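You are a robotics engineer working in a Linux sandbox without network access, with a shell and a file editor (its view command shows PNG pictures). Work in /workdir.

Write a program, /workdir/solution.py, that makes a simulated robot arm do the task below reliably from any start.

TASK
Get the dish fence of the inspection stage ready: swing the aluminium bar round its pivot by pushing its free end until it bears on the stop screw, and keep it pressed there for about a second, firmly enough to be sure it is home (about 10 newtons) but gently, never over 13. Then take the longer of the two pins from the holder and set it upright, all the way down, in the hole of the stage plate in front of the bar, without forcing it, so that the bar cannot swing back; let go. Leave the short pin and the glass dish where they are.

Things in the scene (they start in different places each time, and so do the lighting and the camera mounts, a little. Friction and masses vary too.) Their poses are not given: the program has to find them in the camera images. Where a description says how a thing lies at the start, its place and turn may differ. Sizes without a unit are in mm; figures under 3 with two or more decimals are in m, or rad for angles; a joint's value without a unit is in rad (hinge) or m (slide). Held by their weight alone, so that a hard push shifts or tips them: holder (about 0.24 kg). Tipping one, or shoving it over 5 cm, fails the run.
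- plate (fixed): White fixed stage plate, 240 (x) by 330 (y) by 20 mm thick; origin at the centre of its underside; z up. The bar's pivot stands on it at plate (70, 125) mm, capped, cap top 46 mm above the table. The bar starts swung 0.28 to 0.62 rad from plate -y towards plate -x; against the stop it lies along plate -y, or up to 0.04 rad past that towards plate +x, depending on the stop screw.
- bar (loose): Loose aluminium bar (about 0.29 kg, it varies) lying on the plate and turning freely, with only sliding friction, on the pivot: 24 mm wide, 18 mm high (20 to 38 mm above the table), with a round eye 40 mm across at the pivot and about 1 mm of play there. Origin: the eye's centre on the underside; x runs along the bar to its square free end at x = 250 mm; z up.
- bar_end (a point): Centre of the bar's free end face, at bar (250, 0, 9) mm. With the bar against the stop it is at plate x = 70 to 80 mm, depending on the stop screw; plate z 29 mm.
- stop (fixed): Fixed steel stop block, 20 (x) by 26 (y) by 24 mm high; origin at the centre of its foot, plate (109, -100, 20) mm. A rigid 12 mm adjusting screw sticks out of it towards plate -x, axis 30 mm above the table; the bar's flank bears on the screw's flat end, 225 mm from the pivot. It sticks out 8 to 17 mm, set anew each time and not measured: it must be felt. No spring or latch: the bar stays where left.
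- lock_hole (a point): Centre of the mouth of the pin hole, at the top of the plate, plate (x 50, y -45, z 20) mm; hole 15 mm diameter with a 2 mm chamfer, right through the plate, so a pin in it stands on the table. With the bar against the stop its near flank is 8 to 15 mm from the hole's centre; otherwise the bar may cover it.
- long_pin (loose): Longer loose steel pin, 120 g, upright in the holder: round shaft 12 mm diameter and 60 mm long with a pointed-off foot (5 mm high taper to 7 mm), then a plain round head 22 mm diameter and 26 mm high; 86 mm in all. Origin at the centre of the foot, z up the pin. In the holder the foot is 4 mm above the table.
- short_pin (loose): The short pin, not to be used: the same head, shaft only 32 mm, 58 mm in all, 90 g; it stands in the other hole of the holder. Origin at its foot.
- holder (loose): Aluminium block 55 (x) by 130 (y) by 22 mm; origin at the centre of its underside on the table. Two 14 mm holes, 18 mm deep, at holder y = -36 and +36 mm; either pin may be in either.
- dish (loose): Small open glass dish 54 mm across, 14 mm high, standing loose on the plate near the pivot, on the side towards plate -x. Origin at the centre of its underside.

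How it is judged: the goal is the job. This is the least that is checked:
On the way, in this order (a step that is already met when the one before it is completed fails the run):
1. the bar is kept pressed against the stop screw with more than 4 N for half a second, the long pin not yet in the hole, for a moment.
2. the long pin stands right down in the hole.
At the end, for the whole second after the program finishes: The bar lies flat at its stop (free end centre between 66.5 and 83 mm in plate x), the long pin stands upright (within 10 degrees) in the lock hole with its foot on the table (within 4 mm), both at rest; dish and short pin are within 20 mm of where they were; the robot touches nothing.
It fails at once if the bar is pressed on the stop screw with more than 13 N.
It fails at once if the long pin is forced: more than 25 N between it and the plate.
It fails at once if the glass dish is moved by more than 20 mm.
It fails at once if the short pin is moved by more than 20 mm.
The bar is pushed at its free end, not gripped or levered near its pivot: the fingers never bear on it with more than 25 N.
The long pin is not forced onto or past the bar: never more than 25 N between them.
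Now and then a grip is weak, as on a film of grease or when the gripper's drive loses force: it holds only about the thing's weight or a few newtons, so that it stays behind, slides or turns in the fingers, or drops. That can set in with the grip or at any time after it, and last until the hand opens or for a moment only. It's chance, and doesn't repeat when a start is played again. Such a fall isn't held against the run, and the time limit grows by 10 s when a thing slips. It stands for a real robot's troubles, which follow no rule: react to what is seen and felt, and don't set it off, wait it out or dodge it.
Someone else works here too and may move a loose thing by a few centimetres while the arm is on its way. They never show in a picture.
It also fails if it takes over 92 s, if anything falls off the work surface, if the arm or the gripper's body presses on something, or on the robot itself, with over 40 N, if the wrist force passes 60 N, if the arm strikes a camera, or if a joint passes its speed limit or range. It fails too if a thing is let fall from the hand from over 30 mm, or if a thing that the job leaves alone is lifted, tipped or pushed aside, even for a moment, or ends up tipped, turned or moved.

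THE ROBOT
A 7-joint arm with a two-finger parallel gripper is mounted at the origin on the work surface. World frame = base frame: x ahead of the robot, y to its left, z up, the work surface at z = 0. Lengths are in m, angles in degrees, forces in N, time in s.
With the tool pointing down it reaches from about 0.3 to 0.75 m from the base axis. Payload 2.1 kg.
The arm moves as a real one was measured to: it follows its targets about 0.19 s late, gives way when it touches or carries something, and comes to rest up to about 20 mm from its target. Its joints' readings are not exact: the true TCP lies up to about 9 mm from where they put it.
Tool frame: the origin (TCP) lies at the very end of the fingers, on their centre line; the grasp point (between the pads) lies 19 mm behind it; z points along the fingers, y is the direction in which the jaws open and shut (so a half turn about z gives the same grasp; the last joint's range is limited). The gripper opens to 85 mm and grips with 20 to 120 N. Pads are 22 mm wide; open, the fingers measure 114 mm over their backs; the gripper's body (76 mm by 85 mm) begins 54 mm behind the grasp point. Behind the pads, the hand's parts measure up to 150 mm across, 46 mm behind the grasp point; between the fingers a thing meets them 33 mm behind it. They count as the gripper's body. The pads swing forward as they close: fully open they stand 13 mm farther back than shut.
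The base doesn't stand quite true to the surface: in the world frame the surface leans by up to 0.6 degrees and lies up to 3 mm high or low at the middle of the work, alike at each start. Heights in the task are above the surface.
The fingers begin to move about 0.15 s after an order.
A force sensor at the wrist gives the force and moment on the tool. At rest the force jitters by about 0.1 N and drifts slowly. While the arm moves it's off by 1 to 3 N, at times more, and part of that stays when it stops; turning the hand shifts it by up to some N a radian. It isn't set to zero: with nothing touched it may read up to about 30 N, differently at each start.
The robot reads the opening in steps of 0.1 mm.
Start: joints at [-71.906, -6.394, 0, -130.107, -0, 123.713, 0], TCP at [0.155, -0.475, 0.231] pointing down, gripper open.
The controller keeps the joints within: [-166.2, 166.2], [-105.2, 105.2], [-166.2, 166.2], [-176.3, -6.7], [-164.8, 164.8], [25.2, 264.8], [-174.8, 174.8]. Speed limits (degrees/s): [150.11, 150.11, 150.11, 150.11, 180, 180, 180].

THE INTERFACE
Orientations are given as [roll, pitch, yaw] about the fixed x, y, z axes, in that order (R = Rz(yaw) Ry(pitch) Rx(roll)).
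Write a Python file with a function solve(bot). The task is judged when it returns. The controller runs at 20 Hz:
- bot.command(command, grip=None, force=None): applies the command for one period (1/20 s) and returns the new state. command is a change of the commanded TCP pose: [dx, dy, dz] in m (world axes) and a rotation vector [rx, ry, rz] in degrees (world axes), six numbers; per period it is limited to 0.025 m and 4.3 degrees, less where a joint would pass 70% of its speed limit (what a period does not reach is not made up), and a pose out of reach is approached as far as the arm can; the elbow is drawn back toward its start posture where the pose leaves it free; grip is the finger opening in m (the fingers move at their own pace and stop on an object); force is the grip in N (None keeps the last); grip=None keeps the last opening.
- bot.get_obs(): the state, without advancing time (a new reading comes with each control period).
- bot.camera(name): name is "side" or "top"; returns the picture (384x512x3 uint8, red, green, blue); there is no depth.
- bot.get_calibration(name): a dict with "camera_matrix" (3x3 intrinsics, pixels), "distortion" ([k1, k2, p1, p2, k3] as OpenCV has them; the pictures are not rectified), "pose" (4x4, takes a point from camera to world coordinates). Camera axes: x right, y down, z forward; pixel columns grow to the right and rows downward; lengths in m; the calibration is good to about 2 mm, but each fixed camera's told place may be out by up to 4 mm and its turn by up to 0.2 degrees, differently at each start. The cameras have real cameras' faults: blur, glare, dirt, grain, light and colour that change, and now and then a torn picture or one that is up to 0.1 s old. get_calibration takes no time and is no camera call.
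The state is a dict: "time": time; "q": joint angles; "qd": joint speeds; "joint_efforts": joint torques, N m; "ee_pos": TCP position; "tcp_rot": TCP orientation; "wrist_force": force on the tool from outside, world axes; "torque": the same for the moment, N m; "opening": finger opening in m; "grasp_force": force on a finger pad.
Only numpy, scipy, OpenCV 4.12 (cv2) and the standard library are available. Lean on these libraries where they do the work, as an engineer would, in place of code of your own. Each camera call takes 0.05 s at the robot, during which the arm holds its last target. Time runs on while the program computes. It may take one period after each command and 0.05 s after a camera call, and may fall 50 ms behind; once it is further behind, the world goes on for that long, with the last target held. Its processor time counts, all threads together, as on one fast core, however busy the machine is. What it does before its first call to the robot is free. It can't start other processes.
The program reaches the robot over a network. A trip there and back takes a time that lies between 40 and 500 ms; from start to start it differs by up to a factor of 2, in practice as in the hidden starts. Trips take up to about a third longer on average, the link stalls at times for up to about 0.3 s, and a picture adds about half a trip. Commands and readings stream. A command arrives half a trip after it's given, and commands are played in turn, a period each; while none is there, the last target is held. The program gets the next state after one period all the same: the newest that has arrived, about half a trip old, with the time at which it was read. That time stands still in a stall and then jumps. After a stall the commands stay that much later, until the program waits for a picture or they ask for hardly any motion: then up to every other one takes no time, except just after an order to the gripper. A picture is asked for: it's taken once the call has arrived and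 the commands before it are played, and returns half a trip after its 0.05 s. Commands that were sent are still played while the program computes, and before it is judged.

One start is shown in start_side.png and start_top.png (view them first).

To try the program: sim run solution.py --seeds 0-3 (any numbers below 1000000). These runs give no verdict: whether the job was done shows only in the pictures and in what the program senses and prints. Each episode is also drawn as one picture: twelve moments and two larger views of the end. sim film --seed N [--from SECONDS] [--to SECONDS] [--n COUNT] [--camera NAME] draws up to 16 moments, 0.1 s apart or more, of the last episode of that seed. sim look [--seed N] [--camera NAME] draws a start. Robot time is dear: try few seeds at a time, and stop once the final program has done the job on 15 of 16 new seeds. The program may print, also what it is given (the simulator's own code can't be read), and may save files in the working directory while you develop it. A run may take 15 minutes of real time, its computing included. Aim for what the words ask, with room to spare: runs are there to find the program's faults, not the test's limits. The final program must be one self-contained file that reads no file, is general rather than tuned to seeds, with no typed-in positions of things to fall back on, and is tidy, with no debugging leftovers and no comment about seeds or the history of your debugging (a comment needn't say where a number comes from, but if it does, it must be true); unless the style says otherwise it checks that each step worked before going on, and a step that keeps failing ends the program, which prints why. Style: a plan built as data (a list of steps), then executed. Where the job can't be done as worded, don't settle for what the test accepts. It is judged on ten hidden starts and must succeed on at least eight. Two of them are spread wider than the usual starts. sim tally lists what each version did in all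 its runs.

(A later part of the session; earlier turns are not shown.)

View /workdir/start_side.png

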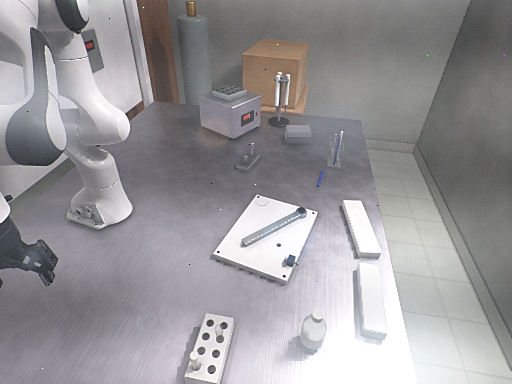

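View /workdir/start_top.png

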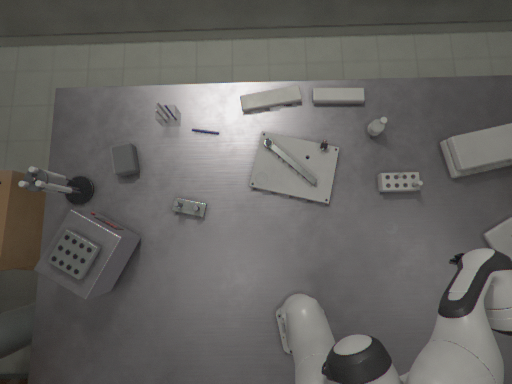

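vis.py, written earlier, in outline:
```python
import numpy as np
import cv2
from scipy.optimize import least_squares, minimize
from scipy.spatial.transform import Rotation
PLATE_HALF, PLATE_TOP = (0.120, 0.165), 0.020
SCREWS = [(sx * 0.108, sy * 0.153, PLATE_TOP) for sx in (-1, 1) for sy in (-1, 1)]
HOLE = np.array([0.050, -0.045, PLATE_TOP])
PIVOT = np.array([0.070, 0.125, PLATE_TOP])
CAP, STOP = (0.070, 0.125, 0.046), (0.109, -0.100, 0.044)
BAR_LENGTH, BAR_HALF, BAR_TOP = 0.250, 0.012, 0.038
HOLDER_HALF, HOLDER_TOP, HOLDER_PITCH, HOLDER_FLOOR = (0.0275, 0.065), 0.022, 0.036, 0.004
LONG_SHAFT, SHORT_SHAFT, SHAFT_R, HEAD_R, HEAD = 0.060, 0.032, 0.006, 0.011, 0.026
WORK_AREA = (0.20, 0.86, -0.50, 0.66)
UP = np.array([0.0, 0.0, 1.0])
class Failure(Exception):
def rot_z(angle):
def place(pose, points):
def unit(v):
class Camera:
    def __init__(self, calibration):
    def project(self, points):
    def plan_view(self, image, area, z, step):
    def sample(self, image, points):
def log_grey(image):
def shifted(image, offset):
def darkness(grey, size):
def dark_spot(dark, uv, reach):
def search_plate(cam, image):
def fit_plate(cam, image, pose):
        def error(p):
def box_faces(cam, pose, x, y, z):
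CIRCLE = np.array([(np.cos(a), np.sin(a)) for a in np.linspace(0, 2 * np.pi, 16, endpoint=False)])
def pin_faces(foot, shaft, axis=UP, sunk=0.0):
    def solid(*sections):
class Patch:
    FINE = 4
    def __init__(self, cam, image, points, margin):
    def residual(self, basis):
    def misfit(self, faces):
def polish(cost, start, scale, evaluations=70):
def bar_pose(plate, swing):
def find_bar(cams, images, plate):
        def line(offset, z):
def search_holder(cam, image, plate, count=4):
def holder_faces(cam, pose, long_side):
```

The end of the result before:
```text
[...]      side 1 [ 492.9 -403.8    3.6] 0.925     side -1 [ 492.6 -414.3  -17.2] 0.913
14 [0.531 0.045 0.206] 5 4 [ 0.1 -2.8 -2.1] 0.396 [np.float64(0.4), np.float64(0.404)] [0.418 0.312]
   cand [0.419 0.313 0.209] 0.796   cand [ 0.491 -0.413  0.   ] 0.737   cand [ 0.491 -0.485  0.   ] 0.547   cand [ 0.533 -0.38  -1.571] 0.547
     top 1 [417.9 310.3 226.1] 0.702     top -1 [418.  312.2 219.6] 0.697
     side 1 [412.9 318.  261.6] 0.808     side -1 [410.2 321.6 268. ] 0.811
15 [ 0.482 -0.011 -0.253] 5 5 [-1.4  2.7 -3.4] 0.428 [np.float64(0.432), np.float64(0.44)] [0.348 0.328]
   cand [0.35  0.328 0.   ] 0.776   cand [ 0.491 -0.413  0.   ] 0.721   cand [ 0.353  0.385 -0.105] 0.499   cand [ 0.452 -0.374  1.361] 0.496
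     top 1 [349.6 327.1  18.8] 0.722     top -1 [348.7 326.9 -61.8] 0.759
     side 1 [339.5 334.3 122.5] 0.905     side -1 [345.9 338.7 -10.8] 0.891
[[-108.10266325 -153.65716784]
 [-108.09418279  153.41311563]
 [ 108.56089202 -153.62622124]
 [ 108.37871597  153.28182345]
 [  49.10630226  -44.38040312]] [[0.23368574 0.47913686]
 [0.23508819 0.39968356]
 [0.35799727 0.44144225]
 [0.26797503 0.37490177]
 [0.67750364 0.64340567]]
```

```bash
cd /workdir; cat > e1_tail.py <<'E'

import pickle
def solve(bot):
    cams={n:Camera(bot.get_calibration(n)) for n in('top','side')}
    ims={n:bot.camera(n).astype(np.float32) for n in cams}
    p,_=fit_plate(cams['top'],ims['top'],search_plate(cams['top'],ims['top']))
    sw=find_bar(cams,ims,p)
    L=[];pics={};marks=[]
    S=dict(o=bot.get_obs(),c=np.array([0.155,-0.475,0.231]),R=Rotation.from_euler('xyz',[180,0,-71.906],degrees=True))
    def cmd(d,r=(0,0,0),g=None):
        o=bot.command([*d,*r],grip=g);S['o']=o;S['c']=S['c']+d;S['R']=Rotation.from_rotvec(r,degrees=True)*S['R']
        L.append(np.r_[o['time'],S['c'],o['ee_pos'],o['wrist_force'],o['torque'],o['tcp_rot'],o['q'],o['opening'],o['grasp_force']]);return o
    def go(t,T,yaw=None,g=None):
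        n=int(T*20);s=np.linspace(0,1,n+1);s=np.diff(s**3*(10-15*s+6*s*s));d=t-S['c']
        r=np.zeros(3) if yaw is None else (Rotation.from_euler('xyz',[np.pi,0,yaw])*S['R'].inv()).as_rotvec(degrees=True)
        for k in s:cmd(d*k,r*k,g)
    def wait(T):
        for _ in range(int(T*20)):cmd(np.zeros(3))
    def mark(n):marks.append((n,len(L)))
    def snap(n):pics[n]=({c:bot.camera(c) for c in cams},len(L))
    def F():return np.mean([l[7:10] for l in L[-5:]],0)
    r=.228
    a=place(bar_pose(p,sw),(r,-.04,.06))
    go(a+[0,0,.12],2.5,p[2],0.0);go(a,1.2);wait(1);mark('hover');snap('hover');f0=F()
    for i in range(200):
        o=cmd(np.array([0,0,-.00075]))
        if o['wrist_force'][2]-f0[2]>5:break
    mark('touch');wait(.6);z=S['o']['ee_pos'][2]
    for i in range(100):
        o=cmd(np.array([0,0,.0005]))
        if o['ee_pos'][2]>z+.004:break
    wait(.6);mark('lifted');f0=F()
    off=S['c']-a;zc=S['c'][2]
    s=sw+.1
    go(place(bar_pose(p,sw),(r,-.023,zc)),1);s=sw
    while s>-.3:
        s-=(.04 if s>.12 else .008)/20/r
        o=cmd(place(bar_pose(p,s),(r,-.023,zc))-S['c'])
        if (f0-o['wrist_force'])@rot_z(p[2])[:,0]>4.5 and s<.12:break
    mark('stop');wait(1);u=rot_z(p[2])[:,0]
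    for i in range(100):
        o=cmd(u*.00015)
        if (f0-o['wrist_force'])@u>9:break
    wait(1);mark('pressed');snap('pressed')
    for i in range(60):cmd(-u*.0004)
    wait(.5);mark('back');go(S['c']+[0,0,.1],1);wait(.5);snap('up')
    pickle.dump((np.array(L),marks,pics,p,{n:bot.get_calibration(n) for n in cams}),open('data/e1_%.3f.pkl'%p[0],'wb'));print(p,sw,marks)
E
cat vis.py e1_tail.py | grep -v "^ *print('   cand\|^    print()$" > e1.py; sim run e1.py --seeds 0-1; python3 -c "import matplotlib"
```

```text
seed 0: ran (31.49 s, 0.26 s of it while the program computed)
  peaks (forces smoothed over 0.04 s; joint_speed as a share of its limit): {'wrist_N': 10.23, 'joint_speed': 0.26}
  printed:
    [ 0.55876225  0.06236033 -0.27220895] 0.36000000000000043 [('hover', 94), ('touch', 146), ('lifted', 210), ('stop', 365), ('pressed', 469), ('back', 539)]
seed 1: ran (32.16 s, 0.28 s of it while the program computed)
  peaks (forces smoothed over 0.04 s; joint_speed as a share of its limit): {'wrist_N': 9.8, 'joint_speed': 0.22}
  printed:
    [ 0.53836093 -0.03510096  0.25286937] 0.48000000000000054 [('hover', 94), ('touch', 145), ('lifted', 208), ('stop', 376), ('pressed', 483), ('back', 553)]
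seed 0 drawn, picture: /workdir/pics/film_18_0.png
seed 1 drawn, picture: /workdir/pics/film_18_1.png
2 run
Traceback (most recent call last):
  File "<string>", line 1, in <module>
    import matplotlib
ModuleNotFoundError: No module named 'matplotlib'
```

```bash
cd /workdir; cat > pl.py <<'E'
import numpy as np,cv2
def plot(t,panels,fn,marks=(),W=1700,H=210):
    out=[]
    for name,Y in panels:
        Y=np.asarray(Y,float).reshape(len(t),-1);im=np.full((H,W,3),255,np.uint8)
        lo,hi=np.nanmin(Y),np.nanmax(Y);hi+=1e-9
        X=lambda x:60+(x-t[0])/(t[-1]-t[0])*(W-70);V=lambda y:H-15-(y-lo)/(hi-lo)*(H-30)
        st=10**np.floor(np.log10((hi-lo)/3));st*=[1,2,5][int((hi-lo)/st>8)+int((hi-lo)/st>16)]
        for y in np.arange(np.ceil(lo/st)*st,hi,st):
            cv2.line(im,(60,int(V(y))),(W,int(V(y))),(220,220,220));cv2.putText(im,'%.3g'%y,(2,int(V(y))+4),0,.4,(0,0,0))
        for x in np.arange(np.ceil(t[0]),t[-1],1 if t[-1]-t[0]<45 else 2):
            cv2.line(im,(int(X(x)),0),(int(X(x)),H),(235,235,235));cv2.putText(im,'%d'%x,(int(X(x)),H-2),0,.35,(0,0,0))
        for n,x in marks:
            if t[0]<=x<=t[-1]:cv2.line(im,(int(X(x)),0),(int(X(x)),H),(200,0,200));cv2.putText(im,n,(int(X(x)),24),0,.4,(200,0,200))
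        for k in range(Y.shape[1]):
            cv2.polylines(im,[np.c_[X(t),V(Y[:,k])].astype(np.int32)],False,[(0,0,220),(0,150,0),(220,0,0),(0,0,0)][k%4],1,cv2.LINE_AA)
        cv2.putText(im,name,(70,12),0,.5,(0,0,0));out.append(im)
    cv2.imwrite(fn,np.vstack(out))
E
python3 -c "
from pl import *
import pickle,glob
for k,f in enumerate(sorted(glob.glob('data/e1*'))[::-1]):
    L,m,pics,p,cal=pickle.load(open(f,'rb'));t=L[:,0]
    plot(t,[('ee-cmd mm',np.clip((L[:,4:7]-L[:,1:4])*1e3,-30,30)),('ee-final',np.clip((L[:,4:7]-L[m[4][1],4:7])*1e3,-25,25)),('F',L[:,7:10]-L[0,7:10]),('T',L[:,10:13]-L[0,10:13]),('rot',np.c_[L[:,13]%360-180,L[:,14],np.clip(L[:,15]-np.degrees(p[2]),-4,4)]),('dt',np.diff(t,prepend=t[0]).clip(0,.3))],f'p{k}.png',[(n,t[i-1]) for n,i in m]);print(L[m[1][1],4:7],L[m[4][1],4:7],L[-1,-2:])
"
```

View /workdir/p0.png

View /workdir/p1.png

View /workdir/pics/film_18_0.png

```text
[0.48970973 0.00108122 0.02451186] [ 0.58007051 -0.05108543  0.03860734] [0. 0.]
[ 0.48109392 -0.1113623   0.02500613] [ 0.61373193 -0.12378286  0.03852977] [0. 0.]
```

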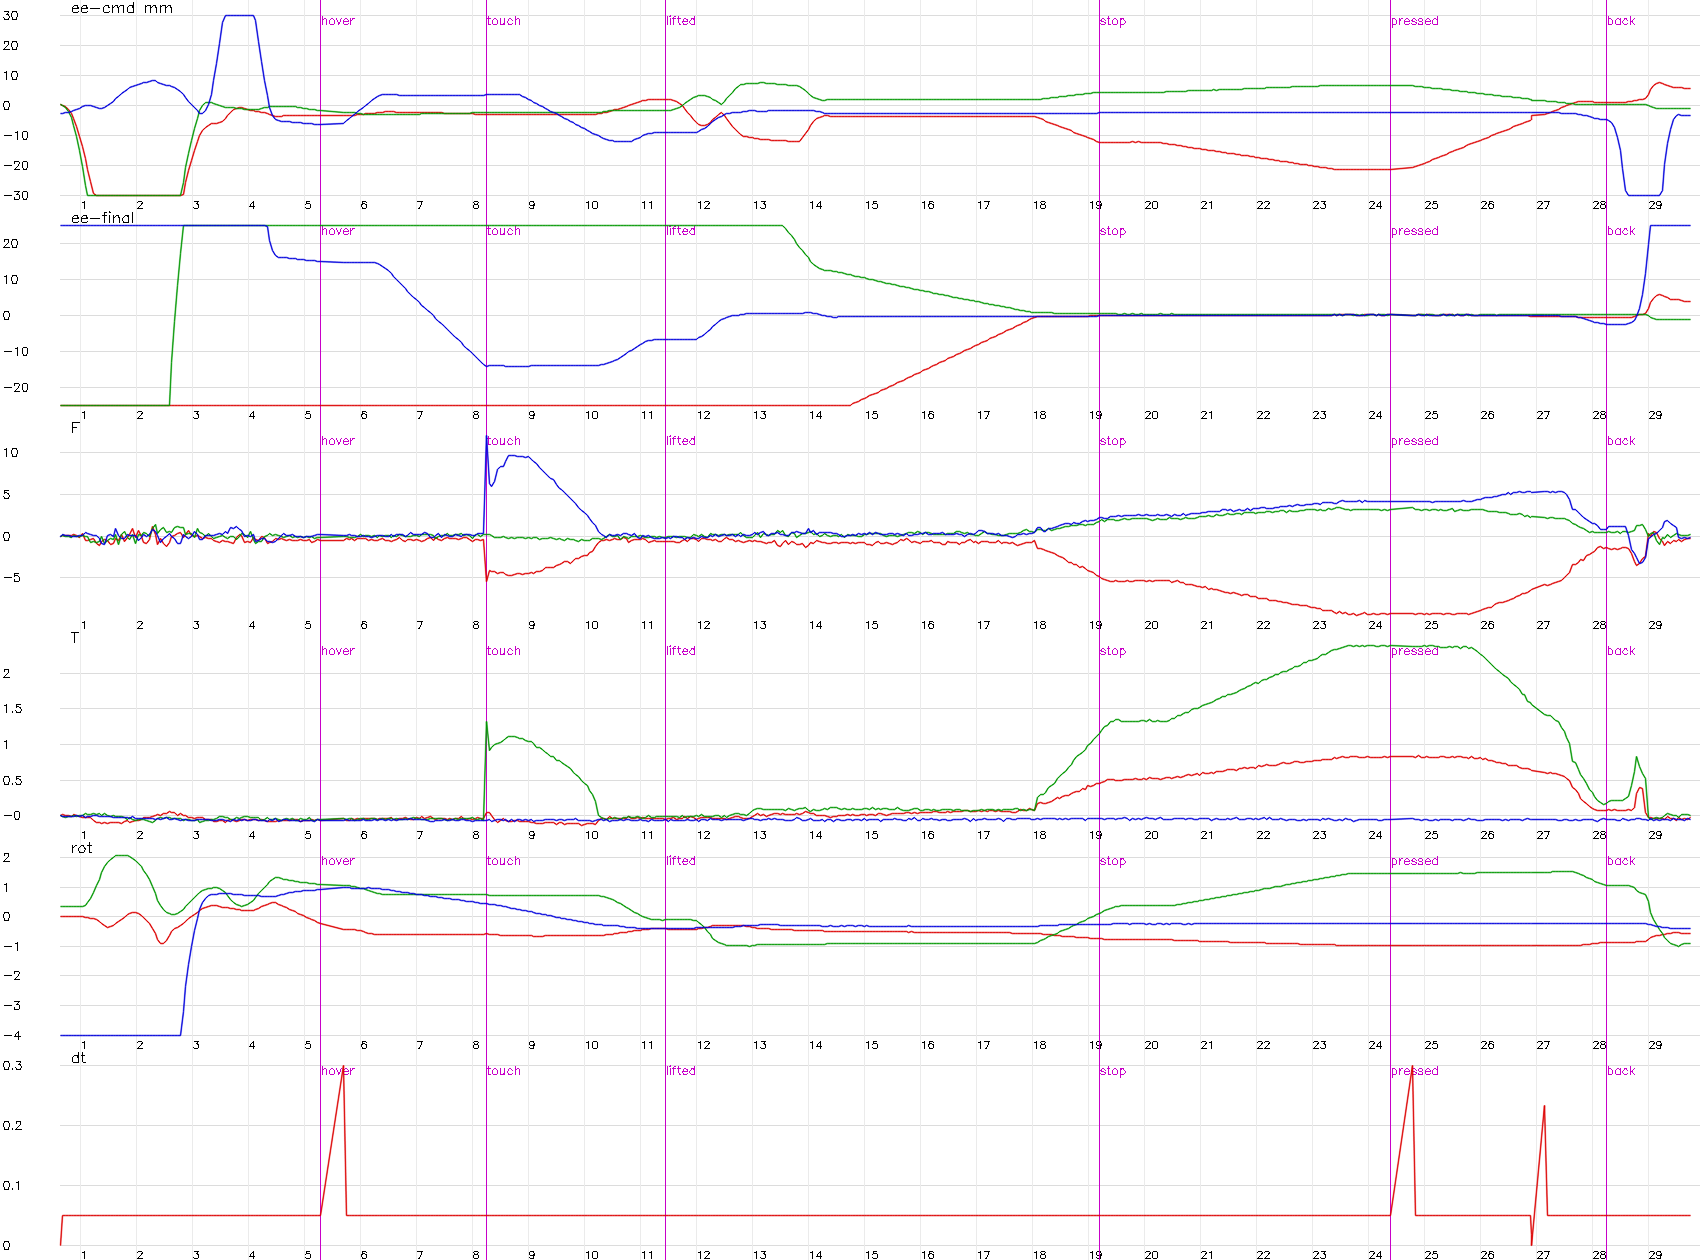

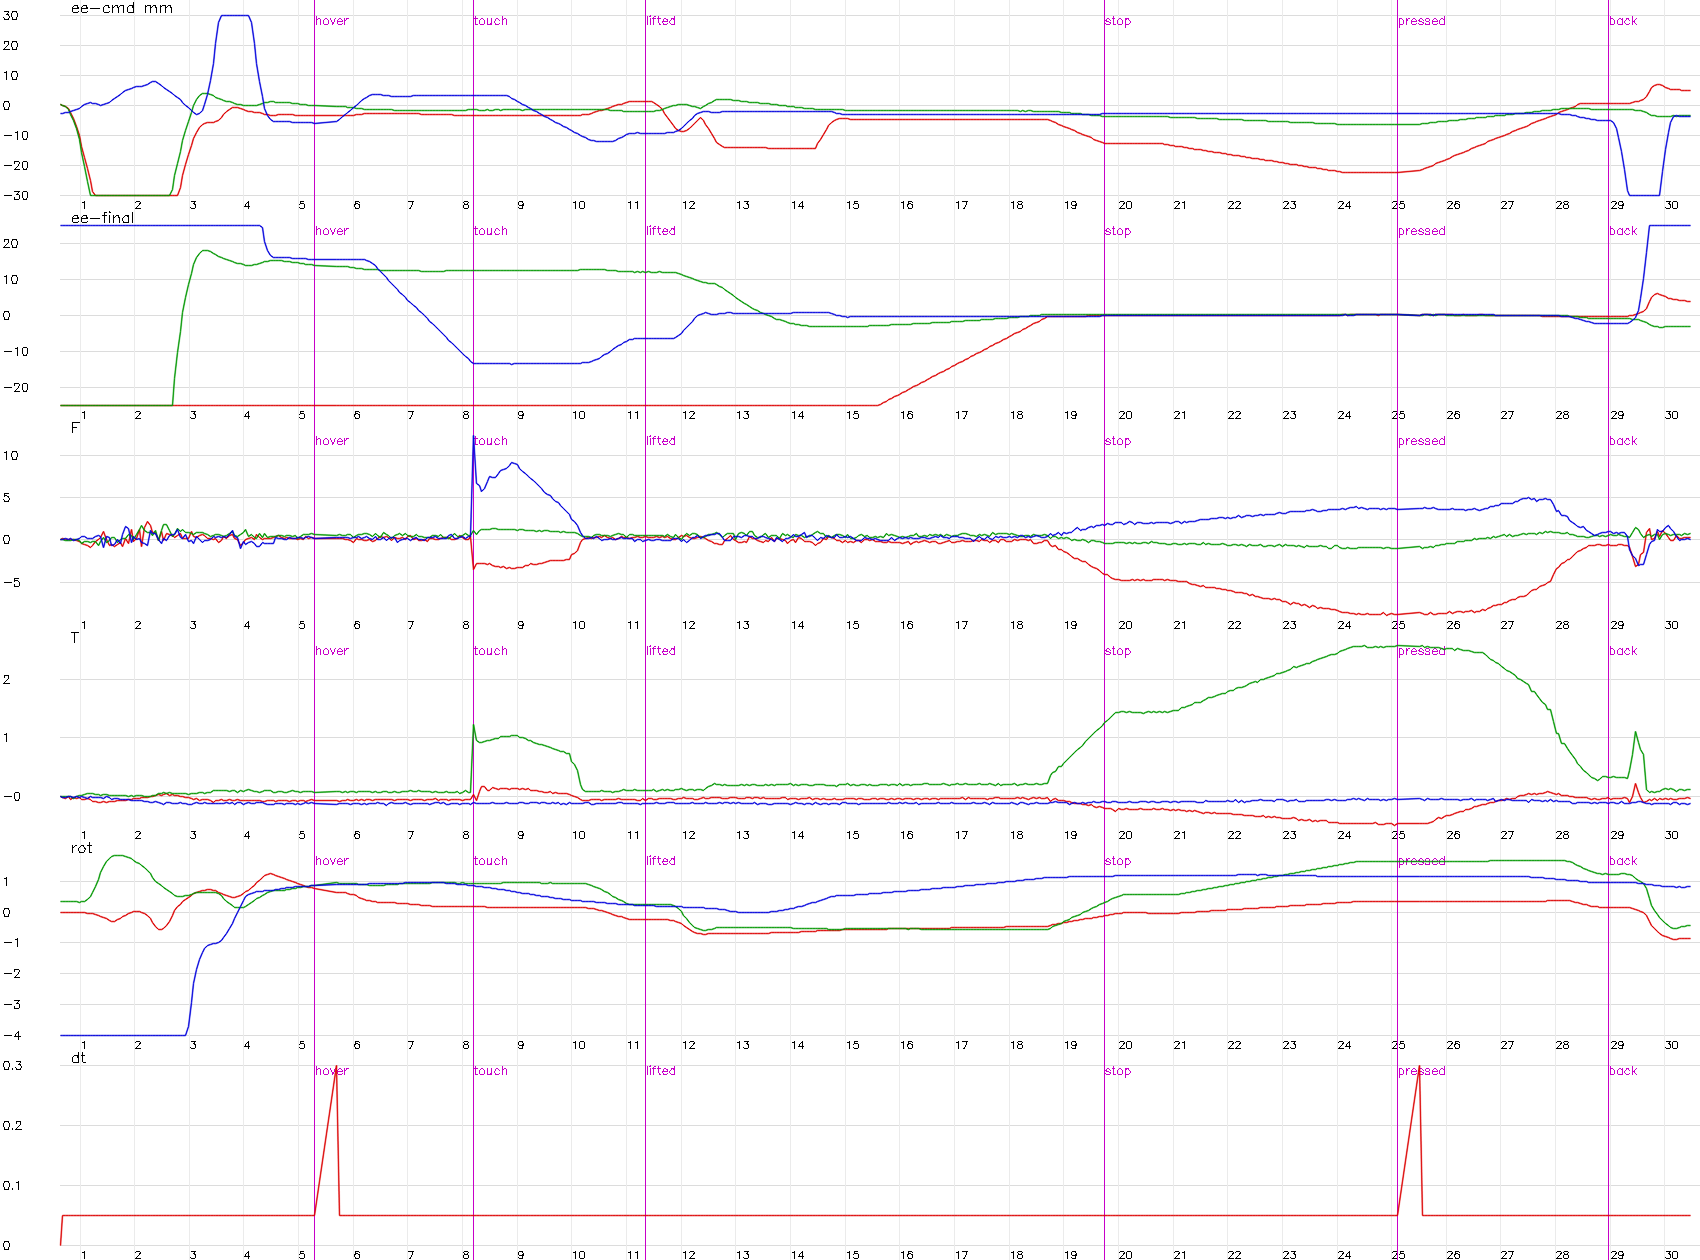

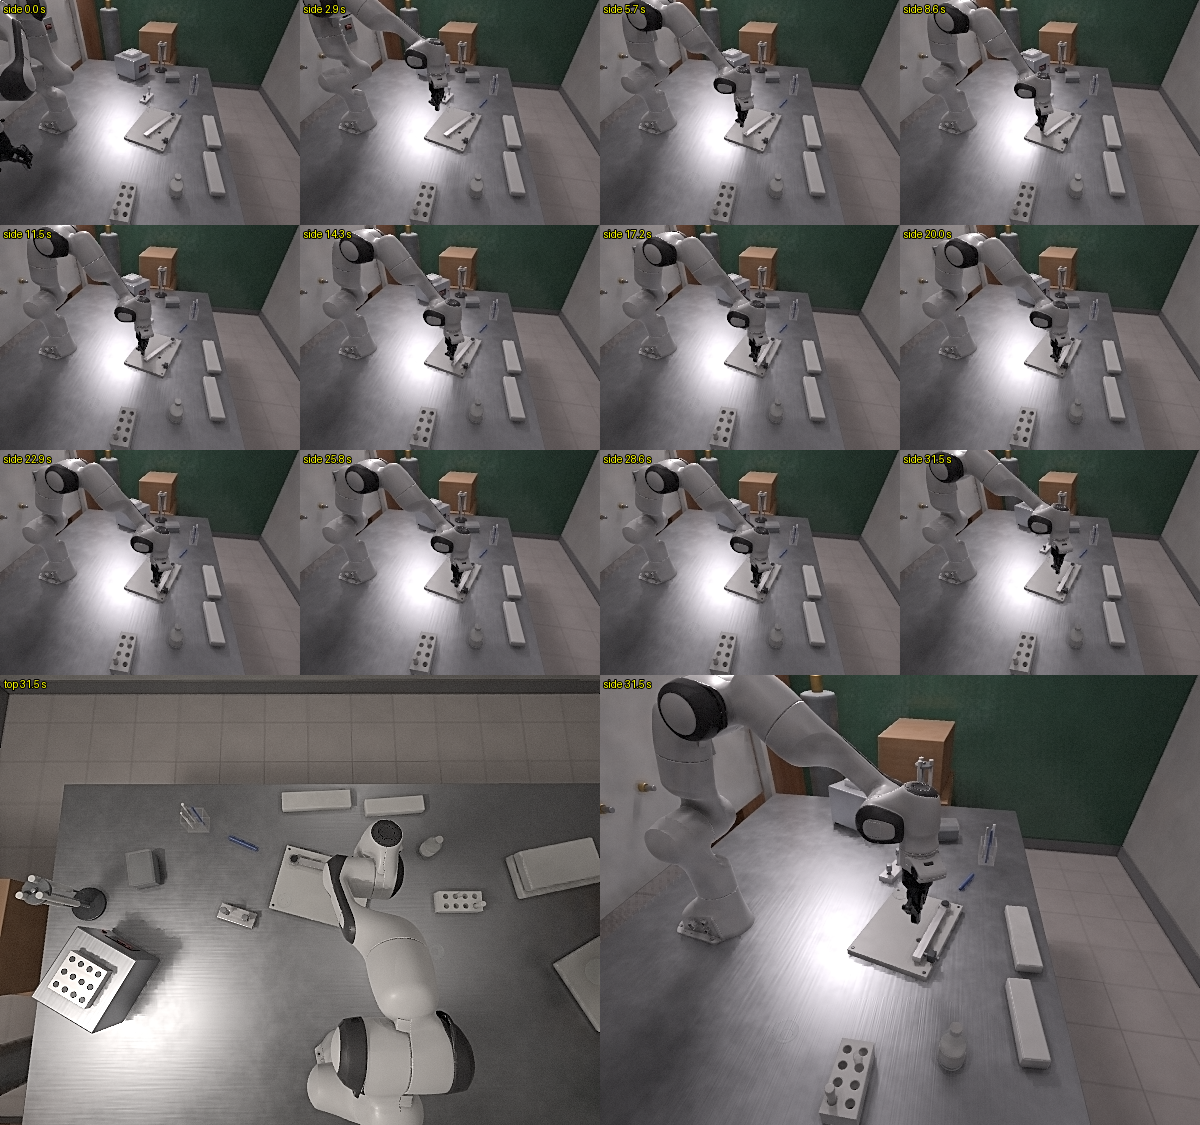

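```bash
cd /workdir; python3 -c "
from vis import *
import pickle,glob
R=[]
for k,f in enumerate(sorted(glob.glob('data/e1*'))[::-1]):
    L,m,pics,p,cal=pickle.load(open(f,'rb'));c=Camera(cal['side']);r=[]
    for n,(im,i) in pics.items():
        uv=c.project(L[i-1,4:7]);u,v=uv.astype(int)
        z=cv2.resize(im['side'][v-45:v+25,u-35:u+35],None,fx=8,fy=8,interpolation=cv2.INTER_CUBIC)
        cv2.circle(z,((uv-[u-35,v-45]+.5)*8).astype(int),3,(255,0,0),-1);r.append(z)
    R.append(np.hstack(r))
cv2.imwrite('z.png',np.vstack(R)[...,::-1])
"
```

View /workdir/z.png

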